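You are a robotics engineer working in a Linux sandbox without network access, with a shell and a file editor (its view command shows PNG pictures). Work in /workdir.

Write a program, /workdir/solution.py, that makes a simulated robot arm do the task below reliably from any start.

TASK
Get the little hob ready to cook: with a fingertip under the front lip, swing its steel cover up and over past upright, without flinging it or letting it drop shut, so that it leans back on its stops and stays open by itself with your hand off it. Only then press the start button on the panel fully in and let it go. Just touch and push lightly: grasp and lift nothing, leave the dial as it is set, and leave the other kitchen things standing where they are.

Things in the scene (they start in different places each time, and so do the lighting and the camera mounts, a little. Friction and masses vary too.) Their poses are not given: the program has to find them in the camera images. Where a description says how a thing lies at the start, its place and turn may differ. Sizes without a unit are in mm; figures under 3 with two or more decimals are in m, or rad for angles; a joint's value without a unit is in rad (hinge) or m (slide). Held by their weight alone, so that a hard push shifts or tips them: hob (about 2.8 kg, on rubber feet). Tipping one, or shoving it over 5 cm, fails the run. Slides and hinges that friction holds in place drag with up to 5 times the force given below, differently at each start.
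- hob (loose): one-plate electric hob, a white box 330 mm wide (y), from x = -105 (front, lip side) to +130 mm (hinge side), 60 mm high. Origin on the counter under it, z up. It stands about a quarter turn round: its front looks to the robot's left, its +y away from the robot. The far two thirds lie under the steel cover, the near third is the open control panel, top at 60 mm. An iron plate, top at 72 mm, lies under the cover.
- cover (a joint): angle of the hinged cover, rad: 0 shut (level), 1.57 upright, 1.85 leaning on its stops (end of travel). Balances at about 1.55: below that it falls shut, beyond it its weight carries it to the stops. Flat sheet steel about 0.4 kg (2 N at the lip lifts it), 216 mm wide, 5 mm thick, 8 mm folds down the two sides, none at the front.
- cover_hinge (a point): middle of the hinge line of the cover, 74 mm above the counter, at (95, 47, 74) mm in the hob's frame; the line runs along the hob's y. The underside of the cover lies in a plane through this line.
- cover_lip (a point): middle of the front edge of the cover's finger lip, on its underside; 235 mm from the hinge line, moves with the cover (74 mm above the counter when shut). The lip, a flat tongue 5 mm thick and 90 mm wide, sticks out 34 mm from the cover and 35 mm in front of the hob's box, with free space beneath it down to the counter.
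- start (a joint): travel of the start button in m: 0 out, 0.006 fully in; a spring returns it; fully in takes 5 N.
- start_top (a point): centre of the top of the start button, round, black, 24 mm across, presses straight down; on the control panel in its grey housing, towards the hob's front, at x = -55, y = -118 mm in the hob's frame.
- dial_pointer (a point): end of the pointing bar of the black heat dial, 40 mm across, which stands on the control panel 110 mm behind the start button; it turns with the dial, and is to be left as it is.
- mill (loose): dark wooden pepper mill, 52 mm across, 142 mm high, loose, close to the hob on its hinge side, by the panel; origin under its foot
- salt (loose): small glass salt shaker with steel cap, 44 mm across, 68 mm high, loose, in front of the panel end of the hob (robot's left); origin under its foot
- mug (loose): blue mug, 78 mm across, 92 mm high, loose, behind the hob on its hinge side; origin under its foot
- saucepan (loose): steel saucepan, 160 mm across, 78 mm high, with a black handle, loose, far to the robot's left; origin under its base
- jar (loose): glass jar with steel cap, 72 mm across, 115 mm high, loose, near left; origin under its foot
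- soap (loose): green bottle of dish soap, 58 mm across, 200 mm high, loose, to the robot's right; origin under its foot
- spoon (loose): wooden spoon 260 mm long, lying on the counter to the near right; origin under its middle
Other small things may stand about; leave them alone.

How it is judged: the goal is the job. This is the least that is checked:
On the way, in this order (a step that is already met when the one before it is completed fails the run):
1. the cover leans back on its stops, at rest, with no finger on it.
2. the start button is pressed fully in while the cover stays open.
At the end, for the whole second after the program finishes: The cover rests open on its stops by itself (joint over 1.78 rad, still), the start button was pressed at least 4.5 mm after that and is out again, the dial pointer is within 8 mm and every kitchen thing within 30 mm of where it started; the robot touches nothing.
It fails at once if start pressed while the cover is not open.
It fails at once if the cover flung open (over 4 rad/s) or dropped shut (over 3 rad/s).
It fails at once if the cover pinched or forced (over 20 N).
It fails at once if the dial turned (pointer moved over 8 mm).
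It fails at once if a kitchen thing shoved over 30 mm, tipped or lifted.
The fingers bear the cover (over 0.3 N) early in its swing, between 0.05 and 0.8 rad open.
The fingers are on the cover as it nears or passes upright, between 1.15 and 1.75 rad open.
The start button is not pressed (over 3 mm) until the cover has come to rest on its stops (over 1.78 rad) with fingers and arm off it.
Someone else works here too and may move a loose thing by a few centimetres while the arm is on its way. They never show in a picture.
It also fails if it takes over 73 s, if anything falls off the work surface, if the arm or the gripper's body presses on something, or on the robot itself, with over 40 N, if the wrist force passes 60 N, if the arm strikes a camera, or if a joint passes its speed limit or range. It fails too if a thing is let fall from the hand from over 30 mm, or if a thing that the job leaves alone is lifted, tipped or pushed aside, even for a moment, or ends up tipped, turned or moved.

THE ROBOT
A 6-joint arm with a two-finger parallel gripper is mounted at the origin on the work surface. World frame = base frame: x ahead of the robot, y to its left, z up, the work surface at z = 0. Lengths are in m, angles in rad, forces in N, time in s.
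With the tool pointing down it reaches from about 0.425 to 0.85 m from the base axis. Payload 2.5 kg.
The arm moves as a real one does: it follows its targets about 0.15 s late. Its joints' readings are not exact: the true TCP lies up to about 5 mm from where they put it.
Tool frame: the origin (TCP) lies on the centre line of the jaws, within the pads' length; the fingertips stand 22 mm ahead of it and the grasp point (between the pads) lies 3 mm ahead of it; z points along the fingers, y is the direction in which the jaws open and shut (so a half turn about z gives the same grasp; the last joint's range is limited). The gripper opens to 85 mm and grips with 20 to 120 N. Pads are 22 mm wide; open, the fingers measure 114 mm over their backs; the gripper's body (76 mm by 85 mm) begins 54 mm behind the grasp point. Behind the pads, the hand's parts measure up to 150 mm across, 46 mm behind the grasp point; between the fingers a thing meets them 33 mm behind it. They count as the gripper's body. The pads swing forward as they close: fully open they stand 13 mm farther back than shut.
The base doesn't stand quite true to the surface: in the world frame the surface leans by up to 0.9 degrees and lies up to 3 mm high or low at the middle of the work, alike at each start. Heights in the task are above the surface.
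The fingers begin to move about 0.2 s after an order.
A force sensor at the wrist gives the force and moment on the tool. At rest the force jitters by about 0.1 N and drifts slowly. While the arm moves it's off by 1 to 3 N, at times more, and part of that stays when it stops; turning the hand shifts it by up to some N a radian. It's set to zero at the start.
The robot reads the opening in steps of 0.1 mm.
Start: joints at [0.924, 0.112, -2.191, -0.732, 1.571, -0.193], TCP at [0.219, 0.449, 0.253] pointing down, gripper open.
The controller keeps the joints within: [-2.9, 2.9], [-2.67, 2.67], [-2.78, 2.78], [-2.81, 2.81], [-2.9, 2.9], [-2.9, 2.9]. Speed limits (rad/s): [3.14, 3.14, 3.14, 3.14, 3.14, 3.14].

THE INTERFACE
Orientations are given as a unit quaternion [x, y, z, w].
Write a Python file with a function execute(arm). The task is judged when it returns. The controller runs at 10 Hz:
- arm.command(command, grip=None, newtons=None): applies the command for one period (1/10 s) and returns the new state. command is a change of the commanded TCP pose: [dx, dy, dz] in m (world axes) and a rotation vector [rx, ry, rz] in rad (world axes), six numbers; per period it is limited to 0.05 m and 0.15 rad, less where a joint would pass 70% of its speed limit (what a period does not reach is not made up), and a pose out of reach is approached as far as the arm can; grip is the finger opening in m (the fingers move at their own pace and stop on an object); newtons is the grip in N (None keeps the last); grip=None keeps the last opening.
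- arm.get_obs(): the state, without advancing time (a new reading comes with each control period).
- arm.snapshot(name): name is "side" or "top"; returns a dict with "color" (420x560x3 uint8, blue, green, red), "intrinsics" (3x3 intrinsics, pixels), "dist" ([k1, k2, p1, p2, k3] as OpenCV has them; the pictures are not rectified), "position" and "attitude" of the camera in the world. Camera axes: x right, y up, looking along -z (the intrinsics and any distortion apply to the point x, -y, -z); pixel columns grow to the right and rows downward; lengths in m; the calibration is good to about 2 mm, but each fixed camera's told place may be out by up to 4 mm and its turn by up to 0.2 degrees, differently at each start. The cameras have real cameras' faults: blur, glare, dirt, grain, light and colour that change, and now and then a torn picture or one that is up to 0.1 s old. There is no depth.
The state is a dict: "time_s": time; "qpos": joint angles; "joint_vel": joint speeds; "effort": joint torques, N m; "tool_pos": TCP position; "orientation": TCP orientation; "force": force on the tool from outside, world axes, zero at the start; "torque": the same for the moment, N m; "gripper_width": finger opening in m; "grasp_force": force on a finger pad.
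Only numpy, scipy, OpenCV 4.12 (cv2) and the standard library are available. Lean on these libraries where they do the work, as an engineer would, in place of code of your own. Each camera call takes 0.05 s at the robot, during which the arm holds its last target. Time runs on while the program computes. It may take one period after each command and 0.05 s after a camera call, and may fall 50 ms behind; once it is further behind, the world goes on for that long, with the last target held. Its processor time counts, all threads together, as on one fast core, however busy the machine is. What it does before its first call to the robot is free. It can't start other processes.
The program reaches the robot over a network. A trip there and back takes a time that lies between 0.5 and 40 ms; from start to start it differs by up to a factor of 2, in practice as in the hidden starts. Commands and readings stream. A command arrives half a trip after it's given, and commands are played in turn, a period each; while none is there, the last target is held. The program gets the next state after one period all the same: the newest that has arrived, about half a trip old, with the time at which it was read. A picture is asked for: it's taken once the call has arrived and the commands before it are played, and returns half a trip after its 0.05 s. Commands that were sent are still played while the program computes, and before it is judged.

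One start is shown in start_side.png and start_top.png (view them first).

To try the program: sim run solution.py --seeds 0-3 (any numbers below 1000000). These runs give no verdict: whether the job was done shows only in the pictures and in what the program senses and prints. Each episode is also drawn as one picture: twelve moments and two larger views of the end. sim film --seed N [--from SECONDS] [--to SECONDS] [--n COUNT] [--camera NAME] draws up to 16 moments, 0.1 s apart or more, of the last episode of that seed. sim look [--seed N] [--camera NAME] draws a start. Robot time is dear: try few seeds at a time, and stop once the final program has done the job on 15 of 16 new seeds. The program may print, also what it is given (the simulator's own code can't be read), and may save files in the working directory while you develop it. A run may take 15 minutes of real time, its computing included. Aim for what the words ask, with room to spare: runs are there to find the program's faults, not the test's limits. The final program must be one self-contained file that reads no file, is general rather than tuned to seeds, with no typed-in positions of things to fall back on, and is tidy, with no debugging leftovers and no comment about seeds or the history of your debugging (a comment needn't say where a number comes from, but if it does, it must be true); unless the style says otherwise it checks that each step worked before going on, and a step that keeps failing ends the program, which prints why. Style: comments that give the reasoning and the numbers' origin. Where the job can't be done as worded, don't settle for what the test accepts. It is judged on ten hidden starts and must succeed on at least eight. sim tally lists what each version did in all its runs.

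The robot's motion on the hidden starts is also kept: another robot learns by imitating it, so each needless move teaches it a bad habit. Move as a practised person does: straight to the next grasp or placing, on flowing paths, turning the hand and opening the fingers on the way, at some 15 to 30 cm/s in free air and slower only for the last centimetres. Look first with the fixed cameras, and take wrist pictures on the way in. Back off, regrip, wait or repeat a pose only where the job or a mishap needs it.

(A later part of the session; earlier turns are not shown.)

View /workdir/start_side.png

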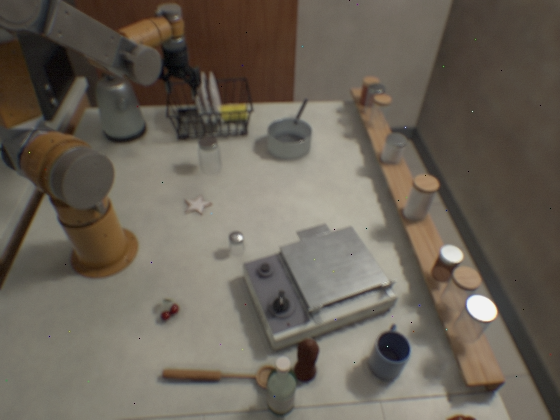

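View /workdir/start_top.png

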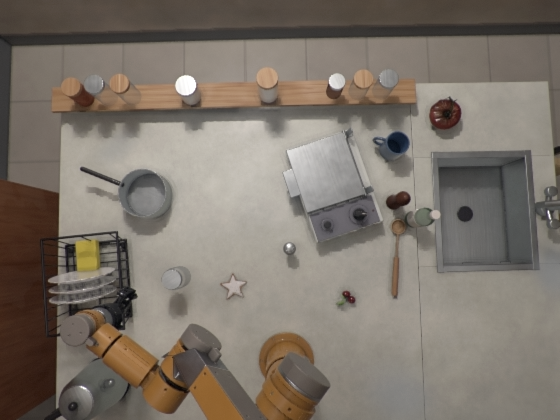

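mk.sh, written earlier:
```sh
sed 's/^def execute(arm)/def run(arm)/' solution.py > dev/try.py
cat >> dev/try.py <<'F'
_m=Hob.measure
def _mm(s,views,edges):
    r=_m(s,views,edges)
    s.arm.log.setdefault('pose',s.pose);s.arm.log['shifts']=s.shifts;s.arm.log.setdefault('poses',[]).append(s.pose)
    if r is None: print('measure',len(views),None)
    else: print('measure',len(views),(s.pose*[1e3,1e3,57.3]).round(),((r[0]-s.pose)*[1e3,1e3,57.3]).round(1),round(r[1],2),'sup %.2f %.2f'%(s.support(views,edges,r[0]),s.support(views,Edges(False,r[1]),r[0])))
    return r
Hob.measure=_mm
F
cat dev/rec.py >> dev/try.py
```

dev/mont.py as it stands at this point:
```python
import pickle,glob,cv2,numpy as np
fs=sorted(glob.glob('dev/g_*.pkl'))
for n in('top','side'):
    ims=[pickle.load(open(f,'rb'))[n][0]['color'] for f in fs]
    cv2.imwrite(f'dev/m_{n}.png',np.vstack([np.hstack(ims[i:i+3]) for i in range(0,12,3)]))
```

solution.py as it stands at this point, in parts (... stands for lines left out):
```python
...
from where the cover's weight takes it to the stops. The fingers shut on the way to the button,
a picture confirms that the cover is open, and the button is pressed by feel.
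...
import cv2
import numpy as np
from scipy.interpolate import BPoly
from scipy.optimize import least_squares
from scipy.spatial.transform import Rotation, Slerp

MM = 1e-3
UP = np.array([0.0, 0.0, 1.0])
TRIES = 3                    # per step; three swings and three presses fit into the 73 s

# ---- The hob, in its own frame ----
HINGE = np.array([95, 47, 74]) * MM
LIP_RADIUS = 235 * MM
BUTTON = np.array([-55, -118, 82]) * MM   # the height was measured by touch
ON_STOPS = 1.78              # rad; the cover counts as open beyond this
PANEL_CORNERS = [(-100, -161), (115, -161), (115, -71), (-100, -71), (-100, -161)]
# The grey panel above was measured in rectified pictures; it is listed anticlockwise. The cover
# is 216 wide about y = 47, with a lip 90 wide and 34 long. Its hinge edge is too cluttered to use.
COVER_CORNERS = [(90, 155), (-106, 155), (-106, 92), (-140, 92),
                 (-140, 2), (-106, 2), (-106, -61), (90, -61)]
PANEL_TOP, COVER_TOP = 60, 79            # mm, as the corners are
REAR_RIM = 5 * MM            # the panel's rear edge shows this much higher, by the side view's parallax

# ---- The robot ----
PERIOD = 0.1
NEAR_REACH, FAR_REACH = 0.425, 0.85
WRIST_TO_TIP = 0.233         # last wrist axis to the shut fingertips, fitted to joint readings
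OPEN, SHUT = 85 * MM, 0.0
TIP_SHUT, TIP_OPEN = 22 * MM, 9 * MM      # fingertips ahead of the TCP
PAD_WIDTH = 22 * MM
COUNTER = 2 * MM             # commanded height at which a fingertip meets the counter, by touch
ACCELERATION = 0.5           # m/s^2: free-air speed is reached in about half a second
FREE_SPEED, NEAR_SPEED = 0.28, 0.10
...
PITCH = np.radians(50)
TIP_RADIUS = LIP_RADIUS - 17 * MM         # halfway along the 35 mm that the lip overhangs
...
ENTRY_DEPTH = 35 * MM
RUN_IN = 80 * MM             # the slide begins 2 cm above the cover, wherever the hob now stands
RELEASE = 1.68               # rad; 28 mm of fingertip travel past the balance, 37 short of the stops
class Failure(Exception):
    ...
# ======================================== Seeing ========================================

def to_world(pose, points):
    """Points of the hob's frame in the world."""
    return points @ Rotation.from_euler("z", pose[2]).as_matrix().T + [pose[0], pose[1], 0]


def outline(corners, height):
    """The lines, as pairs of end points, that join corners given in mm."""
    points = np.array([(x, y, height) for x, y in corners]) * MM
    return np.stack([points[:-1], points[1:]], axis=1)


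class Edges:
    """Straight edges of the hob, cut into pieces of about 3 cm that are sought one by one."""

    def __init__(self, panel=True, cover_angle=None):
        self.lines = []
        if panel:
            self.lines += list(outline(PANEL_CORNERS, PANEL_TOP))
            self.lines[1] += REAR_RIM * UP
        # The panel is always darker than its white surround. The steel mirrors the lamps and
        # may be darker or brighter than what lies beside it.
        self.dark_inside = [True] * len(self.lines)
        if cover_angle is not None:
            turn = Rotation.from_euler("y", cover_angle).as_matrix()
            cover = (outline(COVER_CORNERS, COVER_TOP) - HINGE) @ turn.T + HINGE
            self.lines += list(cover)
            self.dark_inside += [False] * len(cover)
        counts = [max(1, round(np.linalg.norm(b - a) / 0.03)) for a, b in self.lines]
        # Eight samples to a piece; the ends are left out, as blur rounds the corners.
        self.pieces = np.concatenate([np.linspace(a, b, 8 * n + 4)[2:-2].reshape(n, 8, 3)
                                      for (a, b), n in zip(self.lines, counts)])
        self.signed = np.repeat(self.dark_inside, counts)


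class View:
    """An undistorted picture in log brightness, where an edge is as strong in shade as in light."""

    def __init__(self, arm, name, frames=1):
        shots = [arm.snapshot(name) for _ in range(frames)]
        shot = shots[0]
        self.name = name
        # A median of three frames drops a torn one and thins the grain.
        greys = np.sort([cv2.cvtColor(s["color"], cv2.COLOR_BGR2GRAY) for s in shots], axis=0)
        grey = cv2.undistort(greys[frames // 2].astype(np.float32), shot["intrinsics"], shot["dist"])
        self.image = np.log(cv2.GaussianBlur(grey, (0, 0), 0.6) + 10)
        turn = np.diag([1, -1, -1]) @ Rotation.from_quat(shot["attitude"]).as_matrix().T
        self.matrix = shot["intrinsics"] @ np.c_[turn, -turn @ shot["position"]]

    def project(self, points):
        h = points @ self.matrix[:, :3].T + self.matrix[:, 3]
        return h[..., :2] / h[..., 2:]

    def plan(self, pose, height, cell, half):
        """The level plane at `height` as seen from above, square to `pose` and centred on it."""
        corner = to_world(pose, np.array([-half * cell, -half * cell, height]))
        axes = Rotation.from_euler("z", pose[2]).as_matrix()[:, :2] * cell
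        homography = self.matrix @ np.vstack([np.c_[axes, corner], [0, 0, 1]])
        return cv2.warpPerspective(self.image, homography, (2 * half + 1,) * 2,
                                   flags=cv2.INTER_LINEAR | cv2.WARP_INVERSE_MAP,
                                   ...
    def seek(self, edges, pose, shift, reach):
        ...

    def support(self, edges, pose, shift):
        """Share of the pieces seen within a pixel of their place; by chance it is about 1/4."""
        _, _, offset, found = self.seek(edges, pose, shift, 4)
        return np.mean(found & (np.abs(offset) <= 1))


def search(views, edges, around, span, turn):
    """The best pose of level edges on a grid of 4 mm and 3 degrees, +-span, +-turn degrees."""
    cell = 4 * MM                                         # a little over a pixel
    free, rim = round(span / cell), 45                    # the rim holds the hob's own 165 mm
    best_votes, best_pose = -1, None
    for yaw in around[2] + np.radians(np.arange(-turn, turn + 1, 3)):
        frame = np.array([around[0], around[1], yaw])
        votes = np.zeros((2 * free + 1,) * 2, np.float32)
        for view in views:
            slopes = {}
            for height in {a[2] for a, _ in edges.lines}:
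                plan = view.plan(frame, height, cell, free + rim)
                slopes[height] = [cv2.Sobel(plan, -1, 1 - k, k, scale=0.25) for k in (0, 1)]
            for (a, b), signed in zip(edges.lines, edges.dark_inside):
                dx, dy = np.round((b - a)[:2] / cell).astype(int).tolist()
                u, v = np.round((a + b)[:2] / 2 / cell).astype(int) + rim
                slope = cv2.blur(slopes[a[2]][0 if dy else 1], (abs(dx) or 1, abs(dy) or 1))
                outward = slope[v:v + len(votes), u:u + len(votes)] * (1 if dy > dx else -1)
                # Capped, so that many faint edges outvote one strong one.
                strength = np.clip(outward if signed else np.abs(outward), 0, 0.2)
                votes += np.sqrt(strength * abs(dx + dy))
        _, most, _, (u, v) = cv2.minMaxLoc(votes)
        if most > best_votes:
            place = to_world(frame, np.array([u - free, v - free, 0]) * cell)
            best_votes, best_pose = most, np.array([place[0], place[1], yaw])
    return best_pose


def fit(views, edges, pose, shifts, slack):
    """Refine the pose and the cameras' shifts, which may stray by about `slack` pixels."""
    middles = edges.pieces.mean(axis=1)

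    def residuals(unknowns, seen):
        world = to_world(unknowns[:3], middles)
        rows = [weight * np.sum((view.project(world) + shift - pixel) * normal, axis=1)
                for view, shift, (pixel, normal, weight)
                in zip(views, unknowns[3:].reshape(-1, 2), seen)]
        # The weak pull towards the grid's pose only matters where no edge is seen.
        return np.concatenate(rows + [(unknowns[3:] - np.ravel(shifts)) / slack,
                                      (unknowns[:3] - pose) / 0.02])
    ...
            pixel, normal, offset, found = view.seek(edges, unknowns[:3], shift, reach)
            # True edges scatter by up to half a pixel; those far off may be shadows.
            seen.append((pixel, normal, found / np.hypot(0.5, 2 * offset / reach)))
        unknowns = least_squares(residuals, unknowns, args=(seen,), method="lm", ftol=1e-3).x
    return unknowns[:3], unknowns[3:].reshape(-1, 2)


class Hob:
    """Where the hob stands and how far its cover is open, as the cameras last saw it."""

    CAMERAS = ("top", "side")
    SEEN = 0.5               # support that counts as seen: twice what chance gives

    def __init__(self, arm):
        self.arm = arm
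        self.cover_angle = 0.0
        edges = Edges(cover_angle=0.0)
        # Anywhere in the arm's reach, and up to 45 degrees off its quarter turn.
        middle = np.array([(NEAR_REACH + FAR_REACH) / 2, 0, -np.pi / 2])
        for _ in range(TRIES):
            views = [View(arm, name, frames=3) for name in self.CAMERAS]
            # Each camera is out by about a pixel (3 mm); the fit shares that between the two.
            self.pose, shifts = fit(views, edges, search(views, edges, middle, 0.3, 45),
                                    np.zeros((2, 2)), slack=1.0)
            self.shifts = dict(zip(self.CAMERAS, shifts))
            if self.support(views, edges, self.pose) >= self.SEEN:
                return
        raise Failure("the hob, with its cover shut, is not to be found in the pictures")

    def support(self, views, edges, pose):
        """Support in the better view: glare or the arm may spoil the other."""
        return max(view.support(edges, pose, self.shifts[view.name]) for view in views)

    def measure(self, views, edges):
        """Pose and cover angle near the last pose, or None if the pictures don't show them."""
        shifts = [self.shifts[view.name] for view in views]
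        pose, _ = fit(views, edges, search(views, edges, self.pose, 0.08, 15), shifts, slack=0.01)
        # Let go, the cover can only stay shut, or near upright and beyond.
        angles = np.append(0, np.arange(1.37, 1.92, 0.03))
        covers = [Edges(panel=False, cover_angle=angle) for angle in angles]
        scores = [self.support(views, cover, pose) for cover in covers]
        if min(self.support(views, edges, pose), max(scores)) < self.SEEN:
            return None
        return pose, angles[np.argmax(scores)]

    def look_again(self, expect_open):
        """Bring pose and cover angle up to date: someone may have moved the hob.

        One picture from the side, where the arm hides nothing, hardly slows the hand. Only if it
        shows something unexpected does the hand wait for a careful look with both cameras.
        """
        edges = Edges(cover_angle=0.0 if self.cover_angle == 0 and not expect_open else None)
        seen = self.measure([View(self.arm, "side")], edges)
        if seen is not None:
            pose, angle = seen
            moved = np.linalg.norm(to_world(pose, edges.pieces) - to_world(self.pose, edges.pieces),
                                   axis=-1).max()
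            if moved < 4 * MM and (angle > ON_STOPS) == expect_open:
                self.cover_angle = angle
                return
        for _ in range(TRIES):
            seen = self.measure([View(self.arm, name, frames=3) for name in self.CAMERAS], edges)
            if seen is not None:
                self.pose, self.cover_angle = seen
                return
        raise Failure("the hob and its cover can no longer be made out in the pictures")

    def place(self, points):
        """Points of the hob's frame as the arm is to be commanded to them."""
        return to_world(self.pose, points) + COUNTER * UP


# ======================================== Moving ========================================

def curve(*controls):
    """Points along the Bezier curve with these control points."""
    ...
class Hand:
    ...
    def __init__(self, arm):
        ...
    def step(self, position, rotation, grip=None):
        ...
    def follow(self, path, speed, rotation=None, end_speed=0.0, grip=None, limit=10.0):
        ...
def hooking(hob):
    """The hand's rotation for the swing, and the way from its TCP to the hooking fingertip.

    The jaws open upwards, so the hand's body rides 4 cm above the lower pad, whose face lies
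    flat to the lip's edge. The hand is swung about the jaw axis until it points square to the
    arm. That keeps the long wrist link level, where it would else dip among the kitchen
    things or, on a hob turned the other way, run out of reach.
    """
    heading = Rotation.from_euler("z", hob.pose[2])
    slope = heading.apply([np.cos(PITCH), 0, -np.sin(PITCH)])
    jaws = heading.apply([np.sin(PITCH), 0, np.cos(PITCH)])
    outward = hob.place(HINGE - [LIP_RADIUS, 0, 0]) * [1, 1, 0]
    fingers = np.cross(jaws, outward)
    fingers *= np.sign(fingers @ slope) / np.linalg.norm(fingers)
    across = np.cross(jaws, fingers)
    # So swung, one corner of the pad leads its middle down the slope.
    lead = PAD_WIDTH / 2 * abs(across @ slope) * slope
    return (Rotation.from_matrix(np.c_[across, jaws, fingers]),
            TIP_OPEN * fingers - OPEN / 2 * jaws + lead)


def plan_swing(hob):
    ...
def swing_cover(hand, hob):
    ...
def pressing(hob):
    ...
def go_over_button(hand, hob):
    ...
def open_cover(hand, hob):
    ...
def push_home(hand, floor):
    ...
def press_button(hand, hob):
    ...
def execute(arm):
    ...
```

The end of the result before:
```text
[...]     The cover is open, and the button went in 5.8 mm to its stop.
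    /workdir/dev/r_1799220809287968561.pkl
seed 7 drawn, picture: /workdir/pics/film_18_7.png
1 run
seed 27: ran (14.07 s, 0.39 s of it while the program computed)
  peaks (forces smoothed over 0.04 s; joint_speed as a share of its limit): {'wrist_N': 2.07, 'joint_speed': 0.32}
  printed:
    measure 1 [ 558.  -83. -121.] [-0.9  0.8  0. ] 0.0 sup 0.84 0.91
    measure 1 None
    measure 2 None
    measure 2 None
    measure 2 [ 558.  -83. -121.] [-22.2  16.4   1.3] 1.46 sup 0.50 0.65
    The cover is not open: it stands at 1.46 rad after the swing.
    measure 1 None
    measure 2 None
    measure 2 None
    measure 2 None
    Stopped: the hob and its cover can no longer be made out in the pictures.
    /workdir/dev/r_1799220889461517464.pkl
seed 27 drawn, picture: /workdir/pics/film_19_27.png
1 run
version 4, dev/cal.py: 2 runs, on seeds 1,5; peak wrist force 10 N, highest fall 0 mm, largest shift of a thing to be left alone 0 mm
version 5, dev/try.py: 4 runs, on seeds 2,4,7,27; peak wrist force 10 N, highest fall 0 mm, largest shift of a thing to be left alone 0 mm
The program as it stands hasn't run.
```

```bash
cd /workdir; cat > dev/ov2.py <<'E'
import sys;sys.path.insert(0,'.')
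from solution import *
import pickle,glob
class A:
    def __init__(s,d):s.d=d
    def snapshot(s,n):return s.d
out=[]
for f in sorted(glob.glob('dev/r_*.pkl'))[int(sys.argv[1]):]:
    L=pickle.load(open(f,'rb'));row=[]
    for idx in (7,8):
        if idx>=len(L['shots']): row.append(np.zeros((450,450,3),np.uint8));row.append(row[-1]);continue
        n,k,s=L['shots'][idx];v=View(A(s),n);im=cv2.undistort(s['color'],s['intrinsics'],s['dist']);p=L['pose'];sh=L['shifts'][n]
        x0,y0=np.minimum(v.project(to_world(p,np.array([.03,0,.13]))).astype(int)-90,[380,240]);Z=2.5
        im=cv2.resize(im[y0:y0+180,x0:x0+180],None,fx=Z,fy=Z,interpolation=cv2.INTER_CUBIC);im=(255*(im/255.)**.7).astype(np.uint8);row.append(im.copy())
        for l in Edges(True,1.85).lines: cv2.polylines(im,[((v.project(to_world(p,l))+sh-[x0,y0]+.5)*Z).astype(np.int32)],False,(0,255,0))
        row.append(im)
    out.append(np.hstack(row))
cv2.imwrite('dev/z.png',np.vstack(out))
E
python3 dev/ov2.py -4
```

View /workdir/dev/z.png

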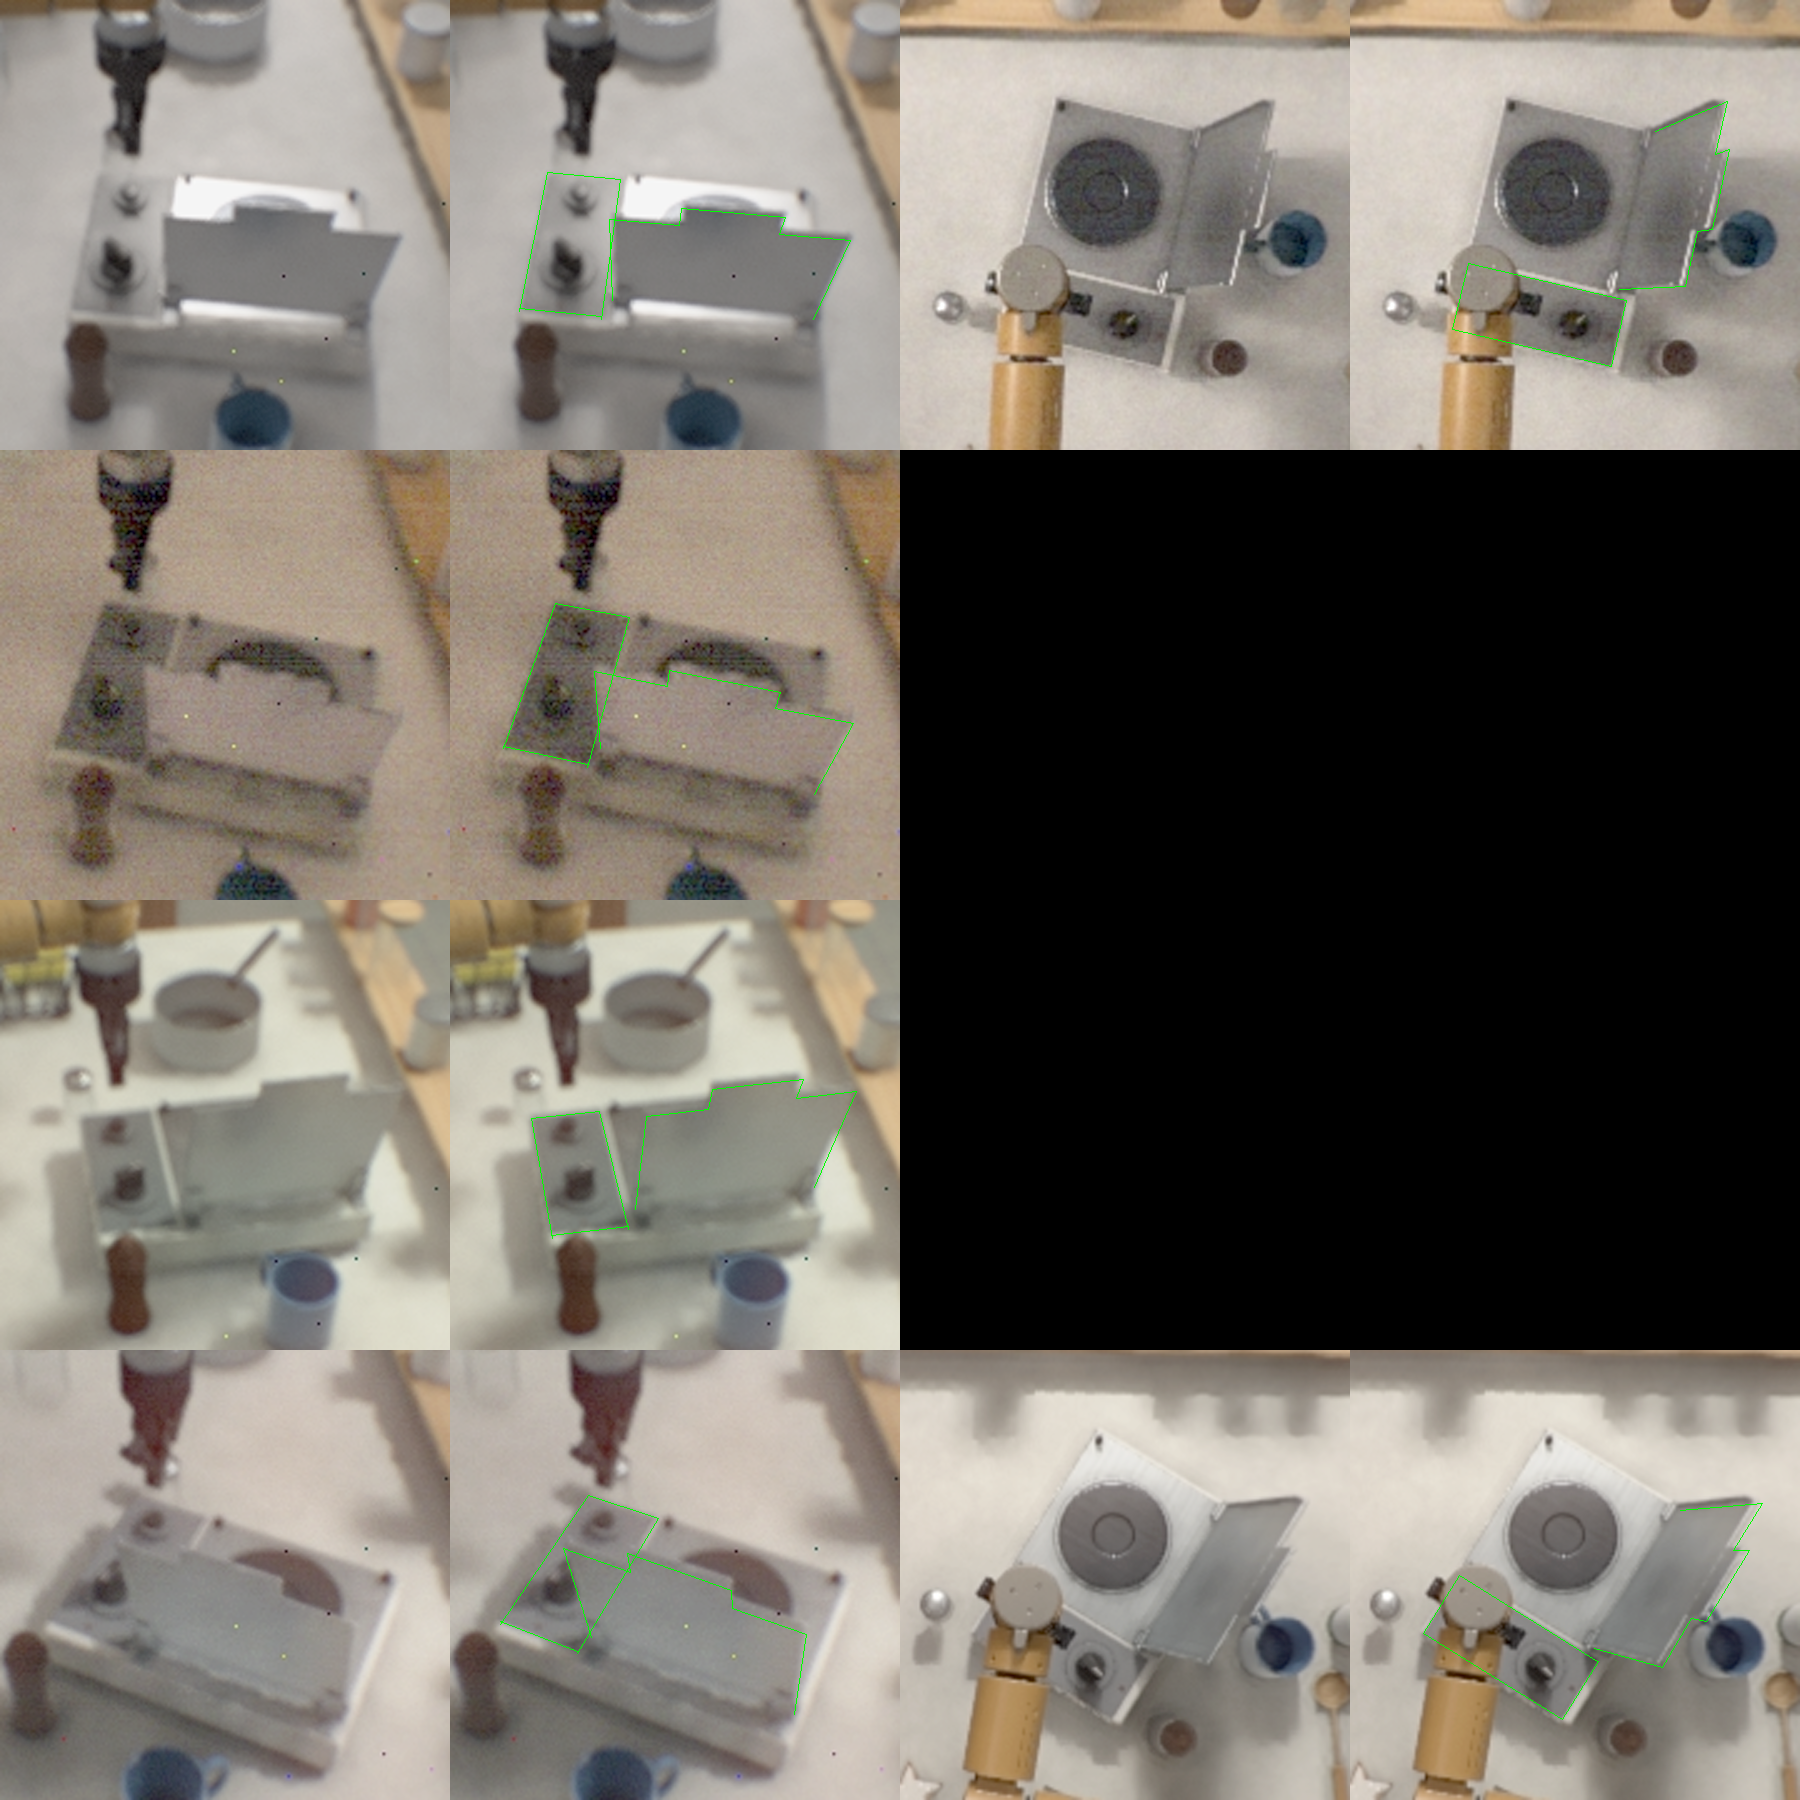

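```bash
cd /workdir; cat > dev/ov3.py <<'E'
exec(open('dev/ov2.py').read().split('out=[]')[0])
fs=sorted(glob.glob('dev/r_*.pkl'));out=[]
for f in (fs[-4],fs[-1]):
    L=pickle.load(open(f,'rb'));n,k,s=L['shots'][8];v=View(A(s),n);sh=L['shifts'][n]
    v.matrix=np.array([[1,0,sh[0]],[0,1,sh[1]],[0,0,1]])@v.matrix
    for z in (.062,.072):
        x=v.plan(L['pose'],z,.0005,400)[::-1];x=cv2.cvtColor(cv2.normalize(np.exp(x),None,0,255,cv2.NORM_MINMAX).astype(np.uint8),8)
        for k in range(0,801,100): x[k,::6]=(0,0,255);x[::6,k]=(0,0,255)
        out.append(x)
cv2.imwrite('dev/z.png',np.vstack([np.hstack(out[:2]),np.hstack(out[2:])]))
E
python3 dev/ov3.py
```

View /workdir/dev/z.png

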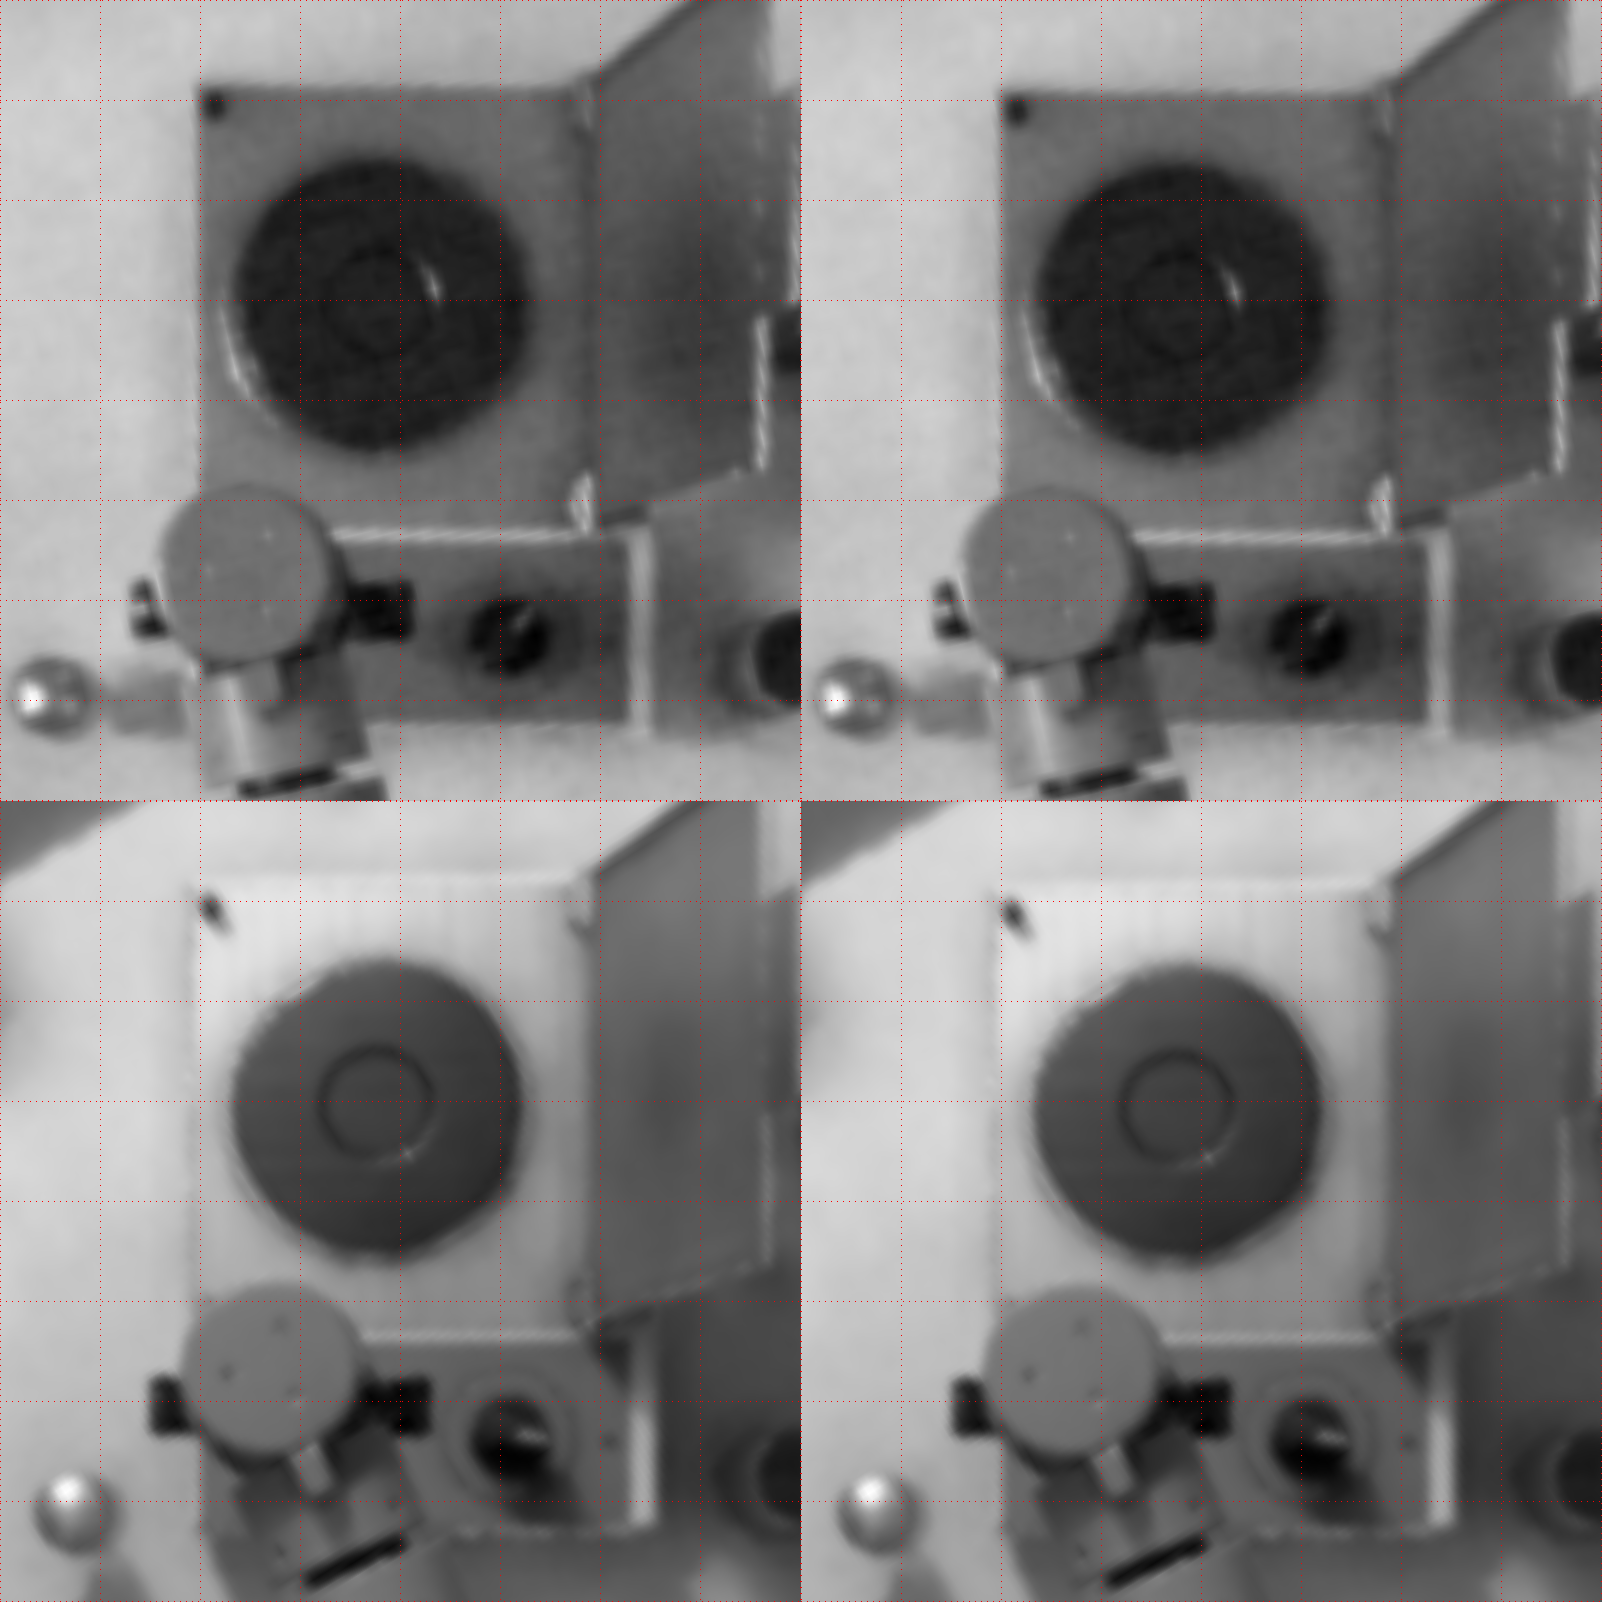

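```bash
cd /workdir; python3 - <<'E'
s=open('solution.py').read()
def cut(a,b,new):
    global s
    i=s.index(a);j=s.index(b,i);s=s[:i]+new+s[j:]
cut('ON_STOPS = 1.78','# ---- The robot','''STOPS, ON_STOPS = 1.85, 1.78              # rad; the end of travel, and what counts as open

''')
cut('def outline(','class View','''def outline(corners, height):
    """The lines, as pairs of end points, that join corners given in mm."""
    points = np.array([(x, y, height) for x, y in corners]) * MM
    return np.stack([points[:-1], points[1:]], axis=1)


def cover_outline(angle):
    """The cover's sheet and lip, without the hinge edge, which is too cluttered to use."""
    # Shut, the cameras see its top face; raised, either face, so its middle is taken.
    lines = outline([(90, 155), (-106, 155), (-106, 92), (-140, 92), (-140, 2), (-106, 2),
                     (-106, -61), (90, -61)], 76.5 if angle else 79)
    return (lines - HINGE) @ Rotation.from_euler("y", angle).as_matrix().T + HINGE


# The grey panel, the iron plate and the steel tray round it were measured in rectified pictures.
# Dark shapes are listed anticlockwise. Parallax puts the panel's rear edge 5 mm higher.
PANEL = outline([(-100, -161), (115, -161), (115, -71), (-100, -71), (-100, -161)], 60)
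PANEL[1] += 5 * MM * UP
PLATE = outline([(-12 + 73.5 * np.cos(a), 47 + 73.5 * np.sin(a))
                 for a in np.linspace(0, 2 * np.pi, 17)], 72)
TRAY = outline([(85, 155), (-100, 155), (-100, -30)], 62)


class Edges:
    """Straight edges of the hob, cut into pieces of about 3 cm that are sought one by one.

    The edges of `dark` shapes must brighten outwards. Those of `steel` may step either way,
    since it mirrors the lamps.
    """

    def __init__(self, dark=(), steel=()):
        self.lines = [*dark, *steel]
        self.dark_inside = [True] * len(dark) + [False] * len(steel)
        counts = [max(1, round(np.linalg.norm(b - a) / 0.03)) for a, b in self.lines]
        # Eight samples to a piece; the ends are left out, as blur rounds the corners.
        self.pieces = np.concatenate([np.linspace(a, b, 8 * n + 4)[2:-2].reshape(n, 8, 3)
                                      for (a, b), n in zip(self.lines, counts)])
        self.signed = np.repeat(self.dark_inside, counts)


SHUT_HOB = Edges(PANEL, cover_outline(0))
OPEN_HOB = Edges([*PANEL, *PLATE], [*TRAY, *cover_outline(STOPS)])
BARE_PLATE = Edges(PLATE)
# Let go, a cover that does not fall shut can only stand near upright or beyond.
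RAISED_ANGLES = np.arange(1.40, 1.92, 0.03)
RAISED_COVERS = [Edges(steel=cover_outline(angle)) for angle in RAISED_ANGLES]


''')
cut('def search(','def fit(','''def search(views, edges, around, span, turn):
    """The pose that best fits the level edges, within +-span (m) and +-turn (degrees)."""
    cell = 4 * MM                                         # a little over a pixel
    free, rim = round(span / cell), 45                    # the rim holds the hob's own 165 mm
    size = 2 * free + 1
    levels = {}
    for (a, b), signed in zip(edges.lines, edges.dark_inside):
        if abs(a[2] - b[2]) < MM:
            length = np.linalg.norm(b - a)
            outward = np.cross(b - a, UP)[:2] / length
            spots = np.linspace(a, b, round(length / (3 * cell)) + 2)[1:-1, :2]
            cells = np.round(spots / cell).astype(int) + rim
            levels.setdefault(round(a[2], 3), []).append((cells, outward.tolist(), signed))

    best_votes, best_pose = -1, None
    for yaw in around[2] + np.radians(np.arange(-turn, turn + 1, 3)):
        frame = np.array([around[0], around[1], yaw])
        votes = np.zeros((size, size), np.float32)
        for view in views:
            for height, lines in levels.items():
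                plan = view.plan(frame, height, cell, free + rim)
                slopes = [cv2.Sobel(plan, -1, 1 - k, k, scale=0.25) for k in (0, 1)]
                for cells, outward, signed in lines:
                    rise = sum(share * slope[v:v + size, u:u + size] for u, v in cells
                               for share, slope in zip(outward, slopes) if abs(share) > 0.01)
                    # Capped, so that many faint edges outvote one strong one.
                    votes += np.sqrt(np.clip(rise if signed else np.abs(rise), 0, 0.2 * len(cells)))
        _, most, _, (u, v) = cv2.minMaxLoc(votes)
        if most > best_votes:
            place = to_world(frame, np.array([u - free, v - free, 0]) * cell)
            best_votes, best_pose = most, np.array([place[0], place[1], yaw])
    return best_pose


''')
cut('class Hob:','    def place(','''class Hob:
    """Where the hob stands and how far its cover is open, as the cameras last saw it."""

    CAMERAS = ("top", "side")
    SEEN = 0.5               # support that counts as seen: twice what chance gives

    def __init__(self, arm):
        self.arm = arm
        self.cover_angle = 0.0
        # Anywhere in the arm's reach, and up to 45 degrees off its quarter turn.
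        middle = np.array([(NEAR_REACH + FAR_REACH) / 2, 0, -np.pi / 2])
        for _ in range(TRIES):
            views = [View(arm, name, frames=3) for name in self.CAMERAS]
            # Each camera is out by about a pixel (3 mm); the fit shares that between the two.
            self.pose, shifts = fit(views, SHUT_HOB, search(views, SHUT_HOB, middle, 0.3, 45),
                                    np.zeros((2, 2)), slack=1.0)
            self.shifts = dict(zip(self.CAMERAS, shifts))
            if self.support(views, SHUT_HOB, self.pose) >= self.SEEN:
                return
        raise Failure("the hob, with its cover shut, is not to be found in the pictures")

    def support(self, views, edges, pose):
        """Support in the better view: glare or the arm may spoil the other."""
        return max(view.support(edges, pose, self.shifts[view.name]) for view in views)

    def measure(self, views, raised):
        """Pose and cover angle, if the hob shows near its last place, `raised` or shut."""
        edges = OPEN_HOB if raised else SHUT_HOB
        shifts = [self.shifts[view.name] for view in views]
        pose, _ = fit(views, edges, search(views, edges, self.pose, 0.08, 15), shifts, slack=0.01)
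        if not raised:
            return (pose, 0.0) if self.support(views, edges, pose) >= self.SEEN else None
        # It takes two signs to believe the cover raised: its own outline and the bare plate.
        scores = np.array([self.support(views, cover, pose) for cover in RAISED_COVERS])
        if min(scores.max(), self.support(views, BARE_PLATE, pose)) < self.SEEN:
            return None
        return pose, RAISED_ANGLES[scores == scores.max()].mean()

    def look_again(self, expect_open):
        """Bring pose and cover angle up to date: someone may have moved the hob.

        One picture hardly slows the hand. It is taken from the side of a shut hob, which the arm
        may hide from above, and from above of an open one, whose cover hides it from the side.
        Only if it shows something unexpected does the hand wait for a careful look with both.
        """
        seen = self.measure([View(self.arm, "top" if expect_open else "side")], expect_open)
        if seen is not None:
            pose, angle = seen
            target = BUTTON if expect_open else LIP
            moved = np.linalg.norm(to_world(pose, target) - to_world(self.pose, target))
            if moved < 4 * MM and (angle > ON_STOPS) == expect_open and not self.cover_angle:
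                self.cover_angle = angle
                return
        for _ in range(TRIES):
            views = [View(self.arm, name, frames=3) for name in self.CAMERAS]
            # Raised is tried first: the tray's edges could pass for those of a shut cover.
            seen = self.measure(views, raised=True) or self.measure(views, raised=False)
            if seen is not None:
                self.pose, self.cover_angle = seen
                return
        raise Failure("the hob and its cover can no longer be made out in the pictures")

''')
s=s.replace('''LIP_RADIUS = 235 * MM
''','''LIP_RADIUS = 235 * MM
LIP = HINGE - [LIP_RADIUS, 0, 0]
''').replace('hob.place(HINGE - [LIP_RADIUS, 0, 0])','hob.place(LIP)')
open('solution.py','w').write(s)
s=open('dev/mk.sh').read()
s=s.replace("def _mm(s,views,edges):\n    r=_m(s,views,edges)","def _mm(s,views,raised):\n    r=_m(s,views,raised);edges=BARE_PLATE if raised else SHUT_HOB").replace("Edges(False,r[1])","Edges(steel=cover_outline(r[1]))").replace("'measure',len(views)","'measure',len(views),raised")
open('dev/mk.sh','w').write(s)
E
cat > dev/t4.py <<'E'
import sys;sys.path.insert(0,'.')
from solution import *
import pickle,glob,time
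cv2.setNumThreads(1);np.set_printoptions(precision=1,suppress=True,linewidth=200)
class A:
    def __init__(s,d):s.d=d
    def snapshot(s,n):return s.d[n]
U=np.array([1e3,1e3,57.3]);rng=np.random.default_rng(0)
def rep(h,shots,raised):
    V=[View(A({n:s}),n) for n,s in shots];p0=h.pose.copy();h.pose=p0+rng.uniform(-1,1,3)*[.04,.04,.15]
    t=time.time();r=h.measure(V,raised);t=time.time()-t;h.pose=p0
    if r is None:return 'None(pl %.2f cov %.2f)'%(h.support(V,BARE_PLATE,p0),max(h.support(V,c,p0) for c in RAISED_COVERS))
    return '%s %.2f (%.2f %.2f) %dms'%((r[0]-p0)*U,r[1],h.support(V,BARE_PLATE if raised else SHUT_HOB,r[0]),h.support(V,Edges(steel=cover_outline(r[1])),r[0]),t*1e3)
if 'g' in sys.argv:
  for f in sorted(glob.glob('dev/g_*.pkl')):
    d=pickle.load(open(f,'rb'));t=time.time();h=Hob(A({n:d[n][0] for n in('top','side')}));t=time.time()-t;T,S=('top',d['top'][1]),('side',d['side'][1])
    print(h.pose*U,'%.2f'%t,'|',rep(h,[S],False),'|',rep(h,[T],False),'|',rep(h,[T],True),rep(h,[T,S],True))
for f in sorted(glob.glob('dev/r_*.pkl'))[int(sys.argv[1]):]:
    L=pickle.load(open(f,'rb'));sh=L['shots'];h=Hob(A({'top':sh[0][2],'side':sh[3][2]}));print(h.pose*U)
    last={n:s for n,k,s in sh[7:] if k>40}
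    for c in [[x] for x in last.items()]+[list(last.items())]*(len(last)>1): print('   ',[n for n,_ in c],rep(h,c,True))
E
python3 dev/t4.py -4 g
```

```text
[ 604.3 -138.1 -111.2] 0.62 | [-0.5 -0.2 -0.3] 0.00 (0.77 0.57) 54ms | [0.  0.1 0.2] 0.00 (0.86 0.74) 57ms | None(pl 0.00 cov 0.39) None(pl 0.06 cov 0.39)
[574.8 -31.6 -73.8] 0.48 | [-0.  0. -0.] 0.00 (0.98 0.96) 52ms | [-0.2  0.5  0.3] 0.00 (0.84 0.87) 53ms | None(pl 0.00 cov 0.57) None(pl 0.00 cov 0.57)
[ 587.5    1.3 -102.4] 0.52 | [ 0.2  0.6 -0. ] 0.00 (0.81 1.00) 35ms | [-0.1 -0.1 -0.1] 0.00 (0.84 0.70) 36ms | None(pl 0.19 cov 0.52) None(pl 0.19 cov 0.52)
[550.2 -49.8 -99.6] 0.55 | [-0.1  0.2 -0.4] 0.00 (0.72 0.48) 52ms | [-0.8  0.2  0.1] 0.00 (0.98 0.96) 52ms | None(pl 0.00 cov 0.52) None(pl 0.00 cov 0.52)
[ 601.5 -170.2  -75.5] 0.42 | [-0.   0.2 -0. ] 0.00 (0.81 1.00) 35ms | [ 0. -0. -0.] 0.00 (0.79 0.96) 40ms | None(pl 0.06 cov 0.39) None(pl 0.06 cov 0.39)
[ 594.2 -106.4 -106.7] 0.43 | [0.1 0.7 0.1] 0.00 (0.79 0.65) 39ms | [ 0. -0. -0.] 0.00 (0.86 0.96) 41ms | None(pl 0.00 cov 0.43) None(pl 0.19 cov 0.43)
[570.6 -97.2 -95.9] 0.43 | [ 0.2  0.8 -0. ] 0.00 (0.86 0.74) 35ms | [-0.1  0.2  0.1] 0.00 (0.79 0.61) 38ms | None(pl 0.06 cov 0.57) None(pl 0.06 cov 0.57)
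[578.7 142.4 -87.6] 0.41 | [-0.4  1.   0.4] 0.00 (0.84 1.00) 36ms | [-0.1 -0.2 -0.1] 0.00 (0.84 0.96) 37ms | None(pl 0.00 cov 0.43) None(pl 0.00 cov 0.43)
[636.   28.8 -83.8] 0.42 | [-0.   0.2  0.1] 0.00 (0.95 0.96) 35ms | [-0.1 -0.2 -0.2] 0.00 (0.79 0.83) 38ms | None(pl 0.00 cov 0.52) None(pl 0.00 cov 0.52)
[641.1 -22.5 -89.7] 0.44 | [-0.5  0.2 -0.2] 0.00 (0.77 0.61) 38ms | [ 1.2 -0.3  0.1] 0.00 (0.74 0.70) 38ms | None(pl 0.00 cov 0.48) None(pl 0.00 cov 0.48)
[542.6  66.6 -91.8] 0.43 | [ 0.3 -0.2 -0.1] 0.00 (0.86 0.74) 37ms | [ 0.1 -0.3 -0. ] 0.00 (0.77 0.74) 40ms | None(pl 0.00 cov 0.35) None(pl 0.00 cov 0.35)
[619.3 -25.6 -85.3] 0.42 | [-0.1  0.3 -0.2] 0.00 (0.81 0.70) 63ms | [ 0.1 -0.2 -0.1] 0.00 (0.79 0.61) 44ms | None(pl 0.00 cov 0.43) None(pl 0.06 cov 0.43)
[ 587.4    1.2 -102.4]
    ['side'] None(pl 0.06 cov 0.70)
    ['top'] [0.3 0.  0.2] 1.82 (0.88 0.70) 65ms
    ['side', 'top'] [0.6 0.2 0.4] 1.85 (0.88 0.87) 125ms
[ 594.  -105.2 -106.7]
    ['side'] None(pl 0.50 cov 0.78)
[578.7 142.5 -87.6]
    ['side'] None(pl 0.06 cov 0.57)
[ 558.7  -82.5 -120.5]
    ['side'] None(pl 0.19 cov 0.30)
    ['top'] None(pl 0.62 cov 0.61)
    ['side', 'top'] None(pl 0.62 cov 0.61)
```

```bash
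cd /workdir; cat > dev/t5.py <<'E'
exec(open('dev/t4.py').read().split("if 'g'")[0])
fs=sorted(glob.glob('dev/r_*.pkl'))
for f in (fs[-4],fs[-1]):
    L=pickle.load(open(f,'rb'));sh=L['shots'];h=Hob(A({'top':sh[0][2],'side':sh[3][2]}))
    for n,k,s in sh[8:11]:
        v=View(A({n:s}),n);p=search([v],OPEN_HOB,h.pose,.08,15);q,_=fit([v],OPEN_HOB,p,[h.shifts[n]],.01);print((p-h.pose)*U,(q-h.pose)*U,h.support([v],BARE_PLATE,q))
        print((v.seek(OPEN_HOB,h.pose,h.shifts[n],4)[2]*4).astype(int));print(np.array([h.support([v],c,q) for c in RAISED_COVERS])*10)
E
python3 dev/t5.py
```

```text
[ 3.9 -0.9  0. ] [0.9 0.2 0.3] 0.8125
[ -1  -8   0   0   0   0   0  -2  -2  -1   0   0   0   0   0  16   2  16  12   0   2   1   2  -2  -3  -3  -3  -2  -9  -8   2   1   0   3   1   2   2   2   2   2   2   2   0   1   1   1   0   1  -6
  -6  -6  -7  -7  -8  -6  -1  -2  -1   8   9   9   0  -1   9   9   6   3   3   1 -10  -6]
[1.3 1.7 5.2 4.8 1.3 1.7 1.3 0.9 0.9 2.2 1.3 1.7 4.3 4.3 7.  6.5 2.6 2.2]
[ 3.9 -0.9  0. ] [0.6 0.3 0.4] 0.8125
[  0   0   0   0   0   0   0  -2  -2  -2   0   0   0   0   0  16   5  16  10   1   3   0   2  -2  -3  -3  -4  -2  -6  -8   2   2   0   3   1   3   1   2   2   2   2   2   0   1   1   1   0   1  -6
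  -6  -6  -7  -7  -8  -6  -1  -2  -1   9   9   9   0  -1   9   9   6   4   4   1 -10  -7]
[1.7 1.7 3.5 5.2 0.9 0.9 1.3 0.9 0.9 1.7 0.9 2.2 3.9 4.3 7.  6.5 3.  1.7]
[ 3.9 -0.9  0. ] [0.6 0.1 0.5] 0.875
[  0   1  -1   0   0   0   0  -2  -2  -1   0   0   0   0   0  14  -3  16  10   1   2   1   2  -1  -1  -3  -3  -1  -6  -8   2   1   1   3   1   3   2   2   2   2   2   2   0   1   1   1   0   1  -6
  -6  -6  -6  -7  -8  -6  -1  -2  -1   9   9   9   0  -1   9   6   6   4   4   1 -10  -6]
[1.3 1.7 4.3 4.3 0.4 0.9 1.7 0.4 0.9 2.2 1.3 1.7 3.5 4.3 7.  6.5 3.  1.7]
[2.  3.4 0. ] [0.6 2.  0.8] 0.8125
[-10  -8 -13  16 -11   0   1  -1  -1  -1   2   1   0   1   1  16 -12 -12   0   0  -1  -1  -1  -1  -2  -8  -8  -2  -1  -1   1   1  10   1   1  -1   4  11  11  10  10  -6  -4   3 -16 -16 -16   8  -8
  -8  -9  -9 -10 -10  -8  11  11  -3  11  11  11 -14  10  10   0   0   0  -1   0   0   0]
[0.4 0.9 4.3 1.7 0.4 1.3 1.7 0.9 1.7 2.2 1.3 2.2 3.5 3.9 8.7 5.2 3.9 3. ]
[2.  3.4 0. ] [0.6 2.  0.8] 0.75
[-11  -7 -16  16 -11   0   0  -1  -1  -1   2   1   1   1   1  16 -11 -12   0   0  -1  -1  -1  -1  -2  -8  -8  -2  -1  -1   1   1  10   1   1  -1   4  11  11  10  10  -5  -4   3 -16 -16 -16   8  -8
  -8  -9  -9 -10 -10  -8  11  11  -3  11  11  11 -14  10  10   0   0   0  -1   0   0   0]
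[0.4 0.9 4.8 1.7 0.4 1.3 1.3 0.9 2.2 2.2 1.3 2.2 3.5 3.9 9.1 4.8 3.9 3.5]
[2.  3.4 0. ] [0.5 1.9 0.7] 0.8125
[ 15  -7 -16  16   0   0   0  -1  -1  -1   2   1   1   1   1  15 -13 -12 -10   0  -1  -1  -1  -1  -2  -8  -8  -2  -1  -1   1   1  10   1   1  -1   4  11  11  11  10  -6  -4   3 -16 -16 -16   8  -8
  -8  -9  -9 -10 -10  -8  11  11  -3  11  11  11 -14  10  10   0   1   0  -1   0   0  -1]
[0.  0.9 4.3 1.7 0.4 1.7 0.9 0.9 1.7 2.2 1.3 2.2 3.5 3.9 9.1 4.8 3.9 3.5]
```

```bash
cd /workdir; python3 - <<'E'
s=open('solution.py').read()
s=s.replace("# Shut, the cameras see its top face; raised, either face, so its middle is taken.","# Shut, the top face (79 mm) makes its outline in the pictures; raised, the underside (74).").replace("76.5 if angle","74 if angle")
open('solution.py','w').write(s)
E
cat > dev/t5.py <<'E'
exec(open('dev/t4.py').read().split("if 'g'")[0])
fs=sorted(glob.glob('dev/r_*.pkl'))
for f in (fs[-4],fs[-1]):
    L=pickle.load(open(f,'rb'));sh=L['shots'];h=Hob(A({'top':sh[0][2],'side':sh[3][2]}))
    for i,(n,k,s) in enumerate(sh):
        if i<8 or n!='top' or i%2:continue
        v=View(A({n:s}),n);p=search([v],OPEN_HOB,h.pose+rng.uniform(-1,1,3)*[.04,.04,.15],.08,15);q,_=fit([v],OPEN_HOB,p,[h.shifts[n]],.01);print(i,k,(p-h.pose)*U,(q-h.pose)*U,h.support([v],BARE_PLATE,q),np.array([h.support([v],c,q) for c in RAISED_COVERS])*10)
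E
python3 dev/t5.py
```

```text
8 82 [ 2.3 -3.8 -1.9] [ 0.8  0.1 -0.2] 0.875 [0.4 1.3 3.5 3.9 2.2 1.7 1.7 0.9 0.9 1.7 2.2 2.2 4.8 4.8 6.1 5.2 3.  1.3]
10 82 [ 3.9 -2.3 -1.9] [ 0.6  0.2 -0.1] 0.875 [0.4 0.9 2.6 4.3 2.6 1.7 1.3 1.7 0.4 2.2 2.6 1.3 3.9 4.8 5.7 6.1 3.5 1.3]
14 82 [ 4.5 -1.2  0.7] [0.5 0.6 0.4] 0.875 [0.4 1.7 3.  3.9 1.7 1.3 2.6 1.3 0.4 1.3 0.9 0.9 3.5 3.9 5.2 7.  6.1 2.6]
16 82 [ 4.7 -1.1  0.5] [0.8 0.6 0.3] 0.875 [0.4 1.3 2.6 4.3 2.2 0.9 1.3 1.7 1.7 1.3 0.4 1.7 2.2 3.5 5.2 6.5 4.8 2.6]
20 82 [ 4.6 -2.2 -2.1] [ 0.7  0.3 -0.1] 0.875 [0.4 0.9 2.6 4.8 2.2 1.7 2.2 1.7 1.3 2.2 0.9 1.3 3.9 4.8 5.7 5.7 3.5 1.3]
22 82 [ 2.8 -3.3 -2.3] [ 0.5 -0.1 -0.3] 0.875 [0.9 1.3 2.6 4.8 2.6 1.7 1.3 2.6 1.7 1.3 2.6 1.7 4.3 4.8 6.5 4.3 2.2 0.4]
8 85 [2.3 1.8 0.9] [0.6 2.3 0.9] 0.6875 [0.4 0.  3.  3.  0.4 0.  1.3 0.9 0.4 0.9 2.2 1.3 1.7 2.6 4.8 9.6 6.1 3.9]
10 85 [ 2.9 -1.4 -0.5] [0.5 1.4 0.5] 0.8125 [0.4 0.4 3.5 3.  0.9 0.9 1.7 0.4 0.9 1.7 1.7 1.7 3.  3.9 7.8 7.  4.3 3. ]
14 85 [2.4 3.4 2.5] [0.7 2.6 0.9] 0.5625 [0.4 0.4 2.6 2.6 0.4 0.  0.9 0.4 0.4 1.3 1.3 1.3 1.7 2.6 4.8 9.1 6.1 3.9]
16 85 [ 1.4 -0.3 -0.4] [0.4 1.4 0.4] 0.875 [0.4 0.4 3.9 3.  0.9 0.9 1.7 0.9 1.7 2.2 1.3 2.2 3.  3.9 8.3 5.7 3.9 3.5]
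20 85 [ 1.3 -0.7 -0.3] [0.4 1.4 0.3] 0.8125 [0.4 0.4 3.9 2.6 0.9 0.9 1.7 0.9 1.3 1.7 1.3 2.2 3.  4.3 8.3 5.2 3.9 3. ]
22 85 [ 1.3 -2.2 -0.3] [0.4 1.3 0.3] 0.8125 [0.4 0.4 3.9 3.  0.9 1.3 1.7 0.9 1.3 2.2 1.3 2.2 3.  4.3 9.1 4.8 3.9 3. ]
28 100 [1.2 2.4 1.5] [0.8 2.8 1. ] 0.625 [0.4 0.4 2.2 4.3 0.9 0.4 0.9 0.  0.4 2.2 1.7 1.3 1.3 2.6 4.3 9.1 7.  4.3]
34 100 [ 1.   3.1 -0.1] [0.6 2.3 0.8] 0.75 [0.4 0.4 3.  3.5 0.9 0.  1.3 0.4 0.9 2.6 1.3 1.3 2.6 3.5 4.3 9.6 5.7 3.9]
40 100 [3.  3.4 1.1] [0.8 3.  1. ] 0.5625 [0.4 0.9 2.2 4.3 1.3 0.  1.3 0.  0.  1.7 1.7 1.3 1.3 2.6 4.3 8.7 7.  4.3]
```

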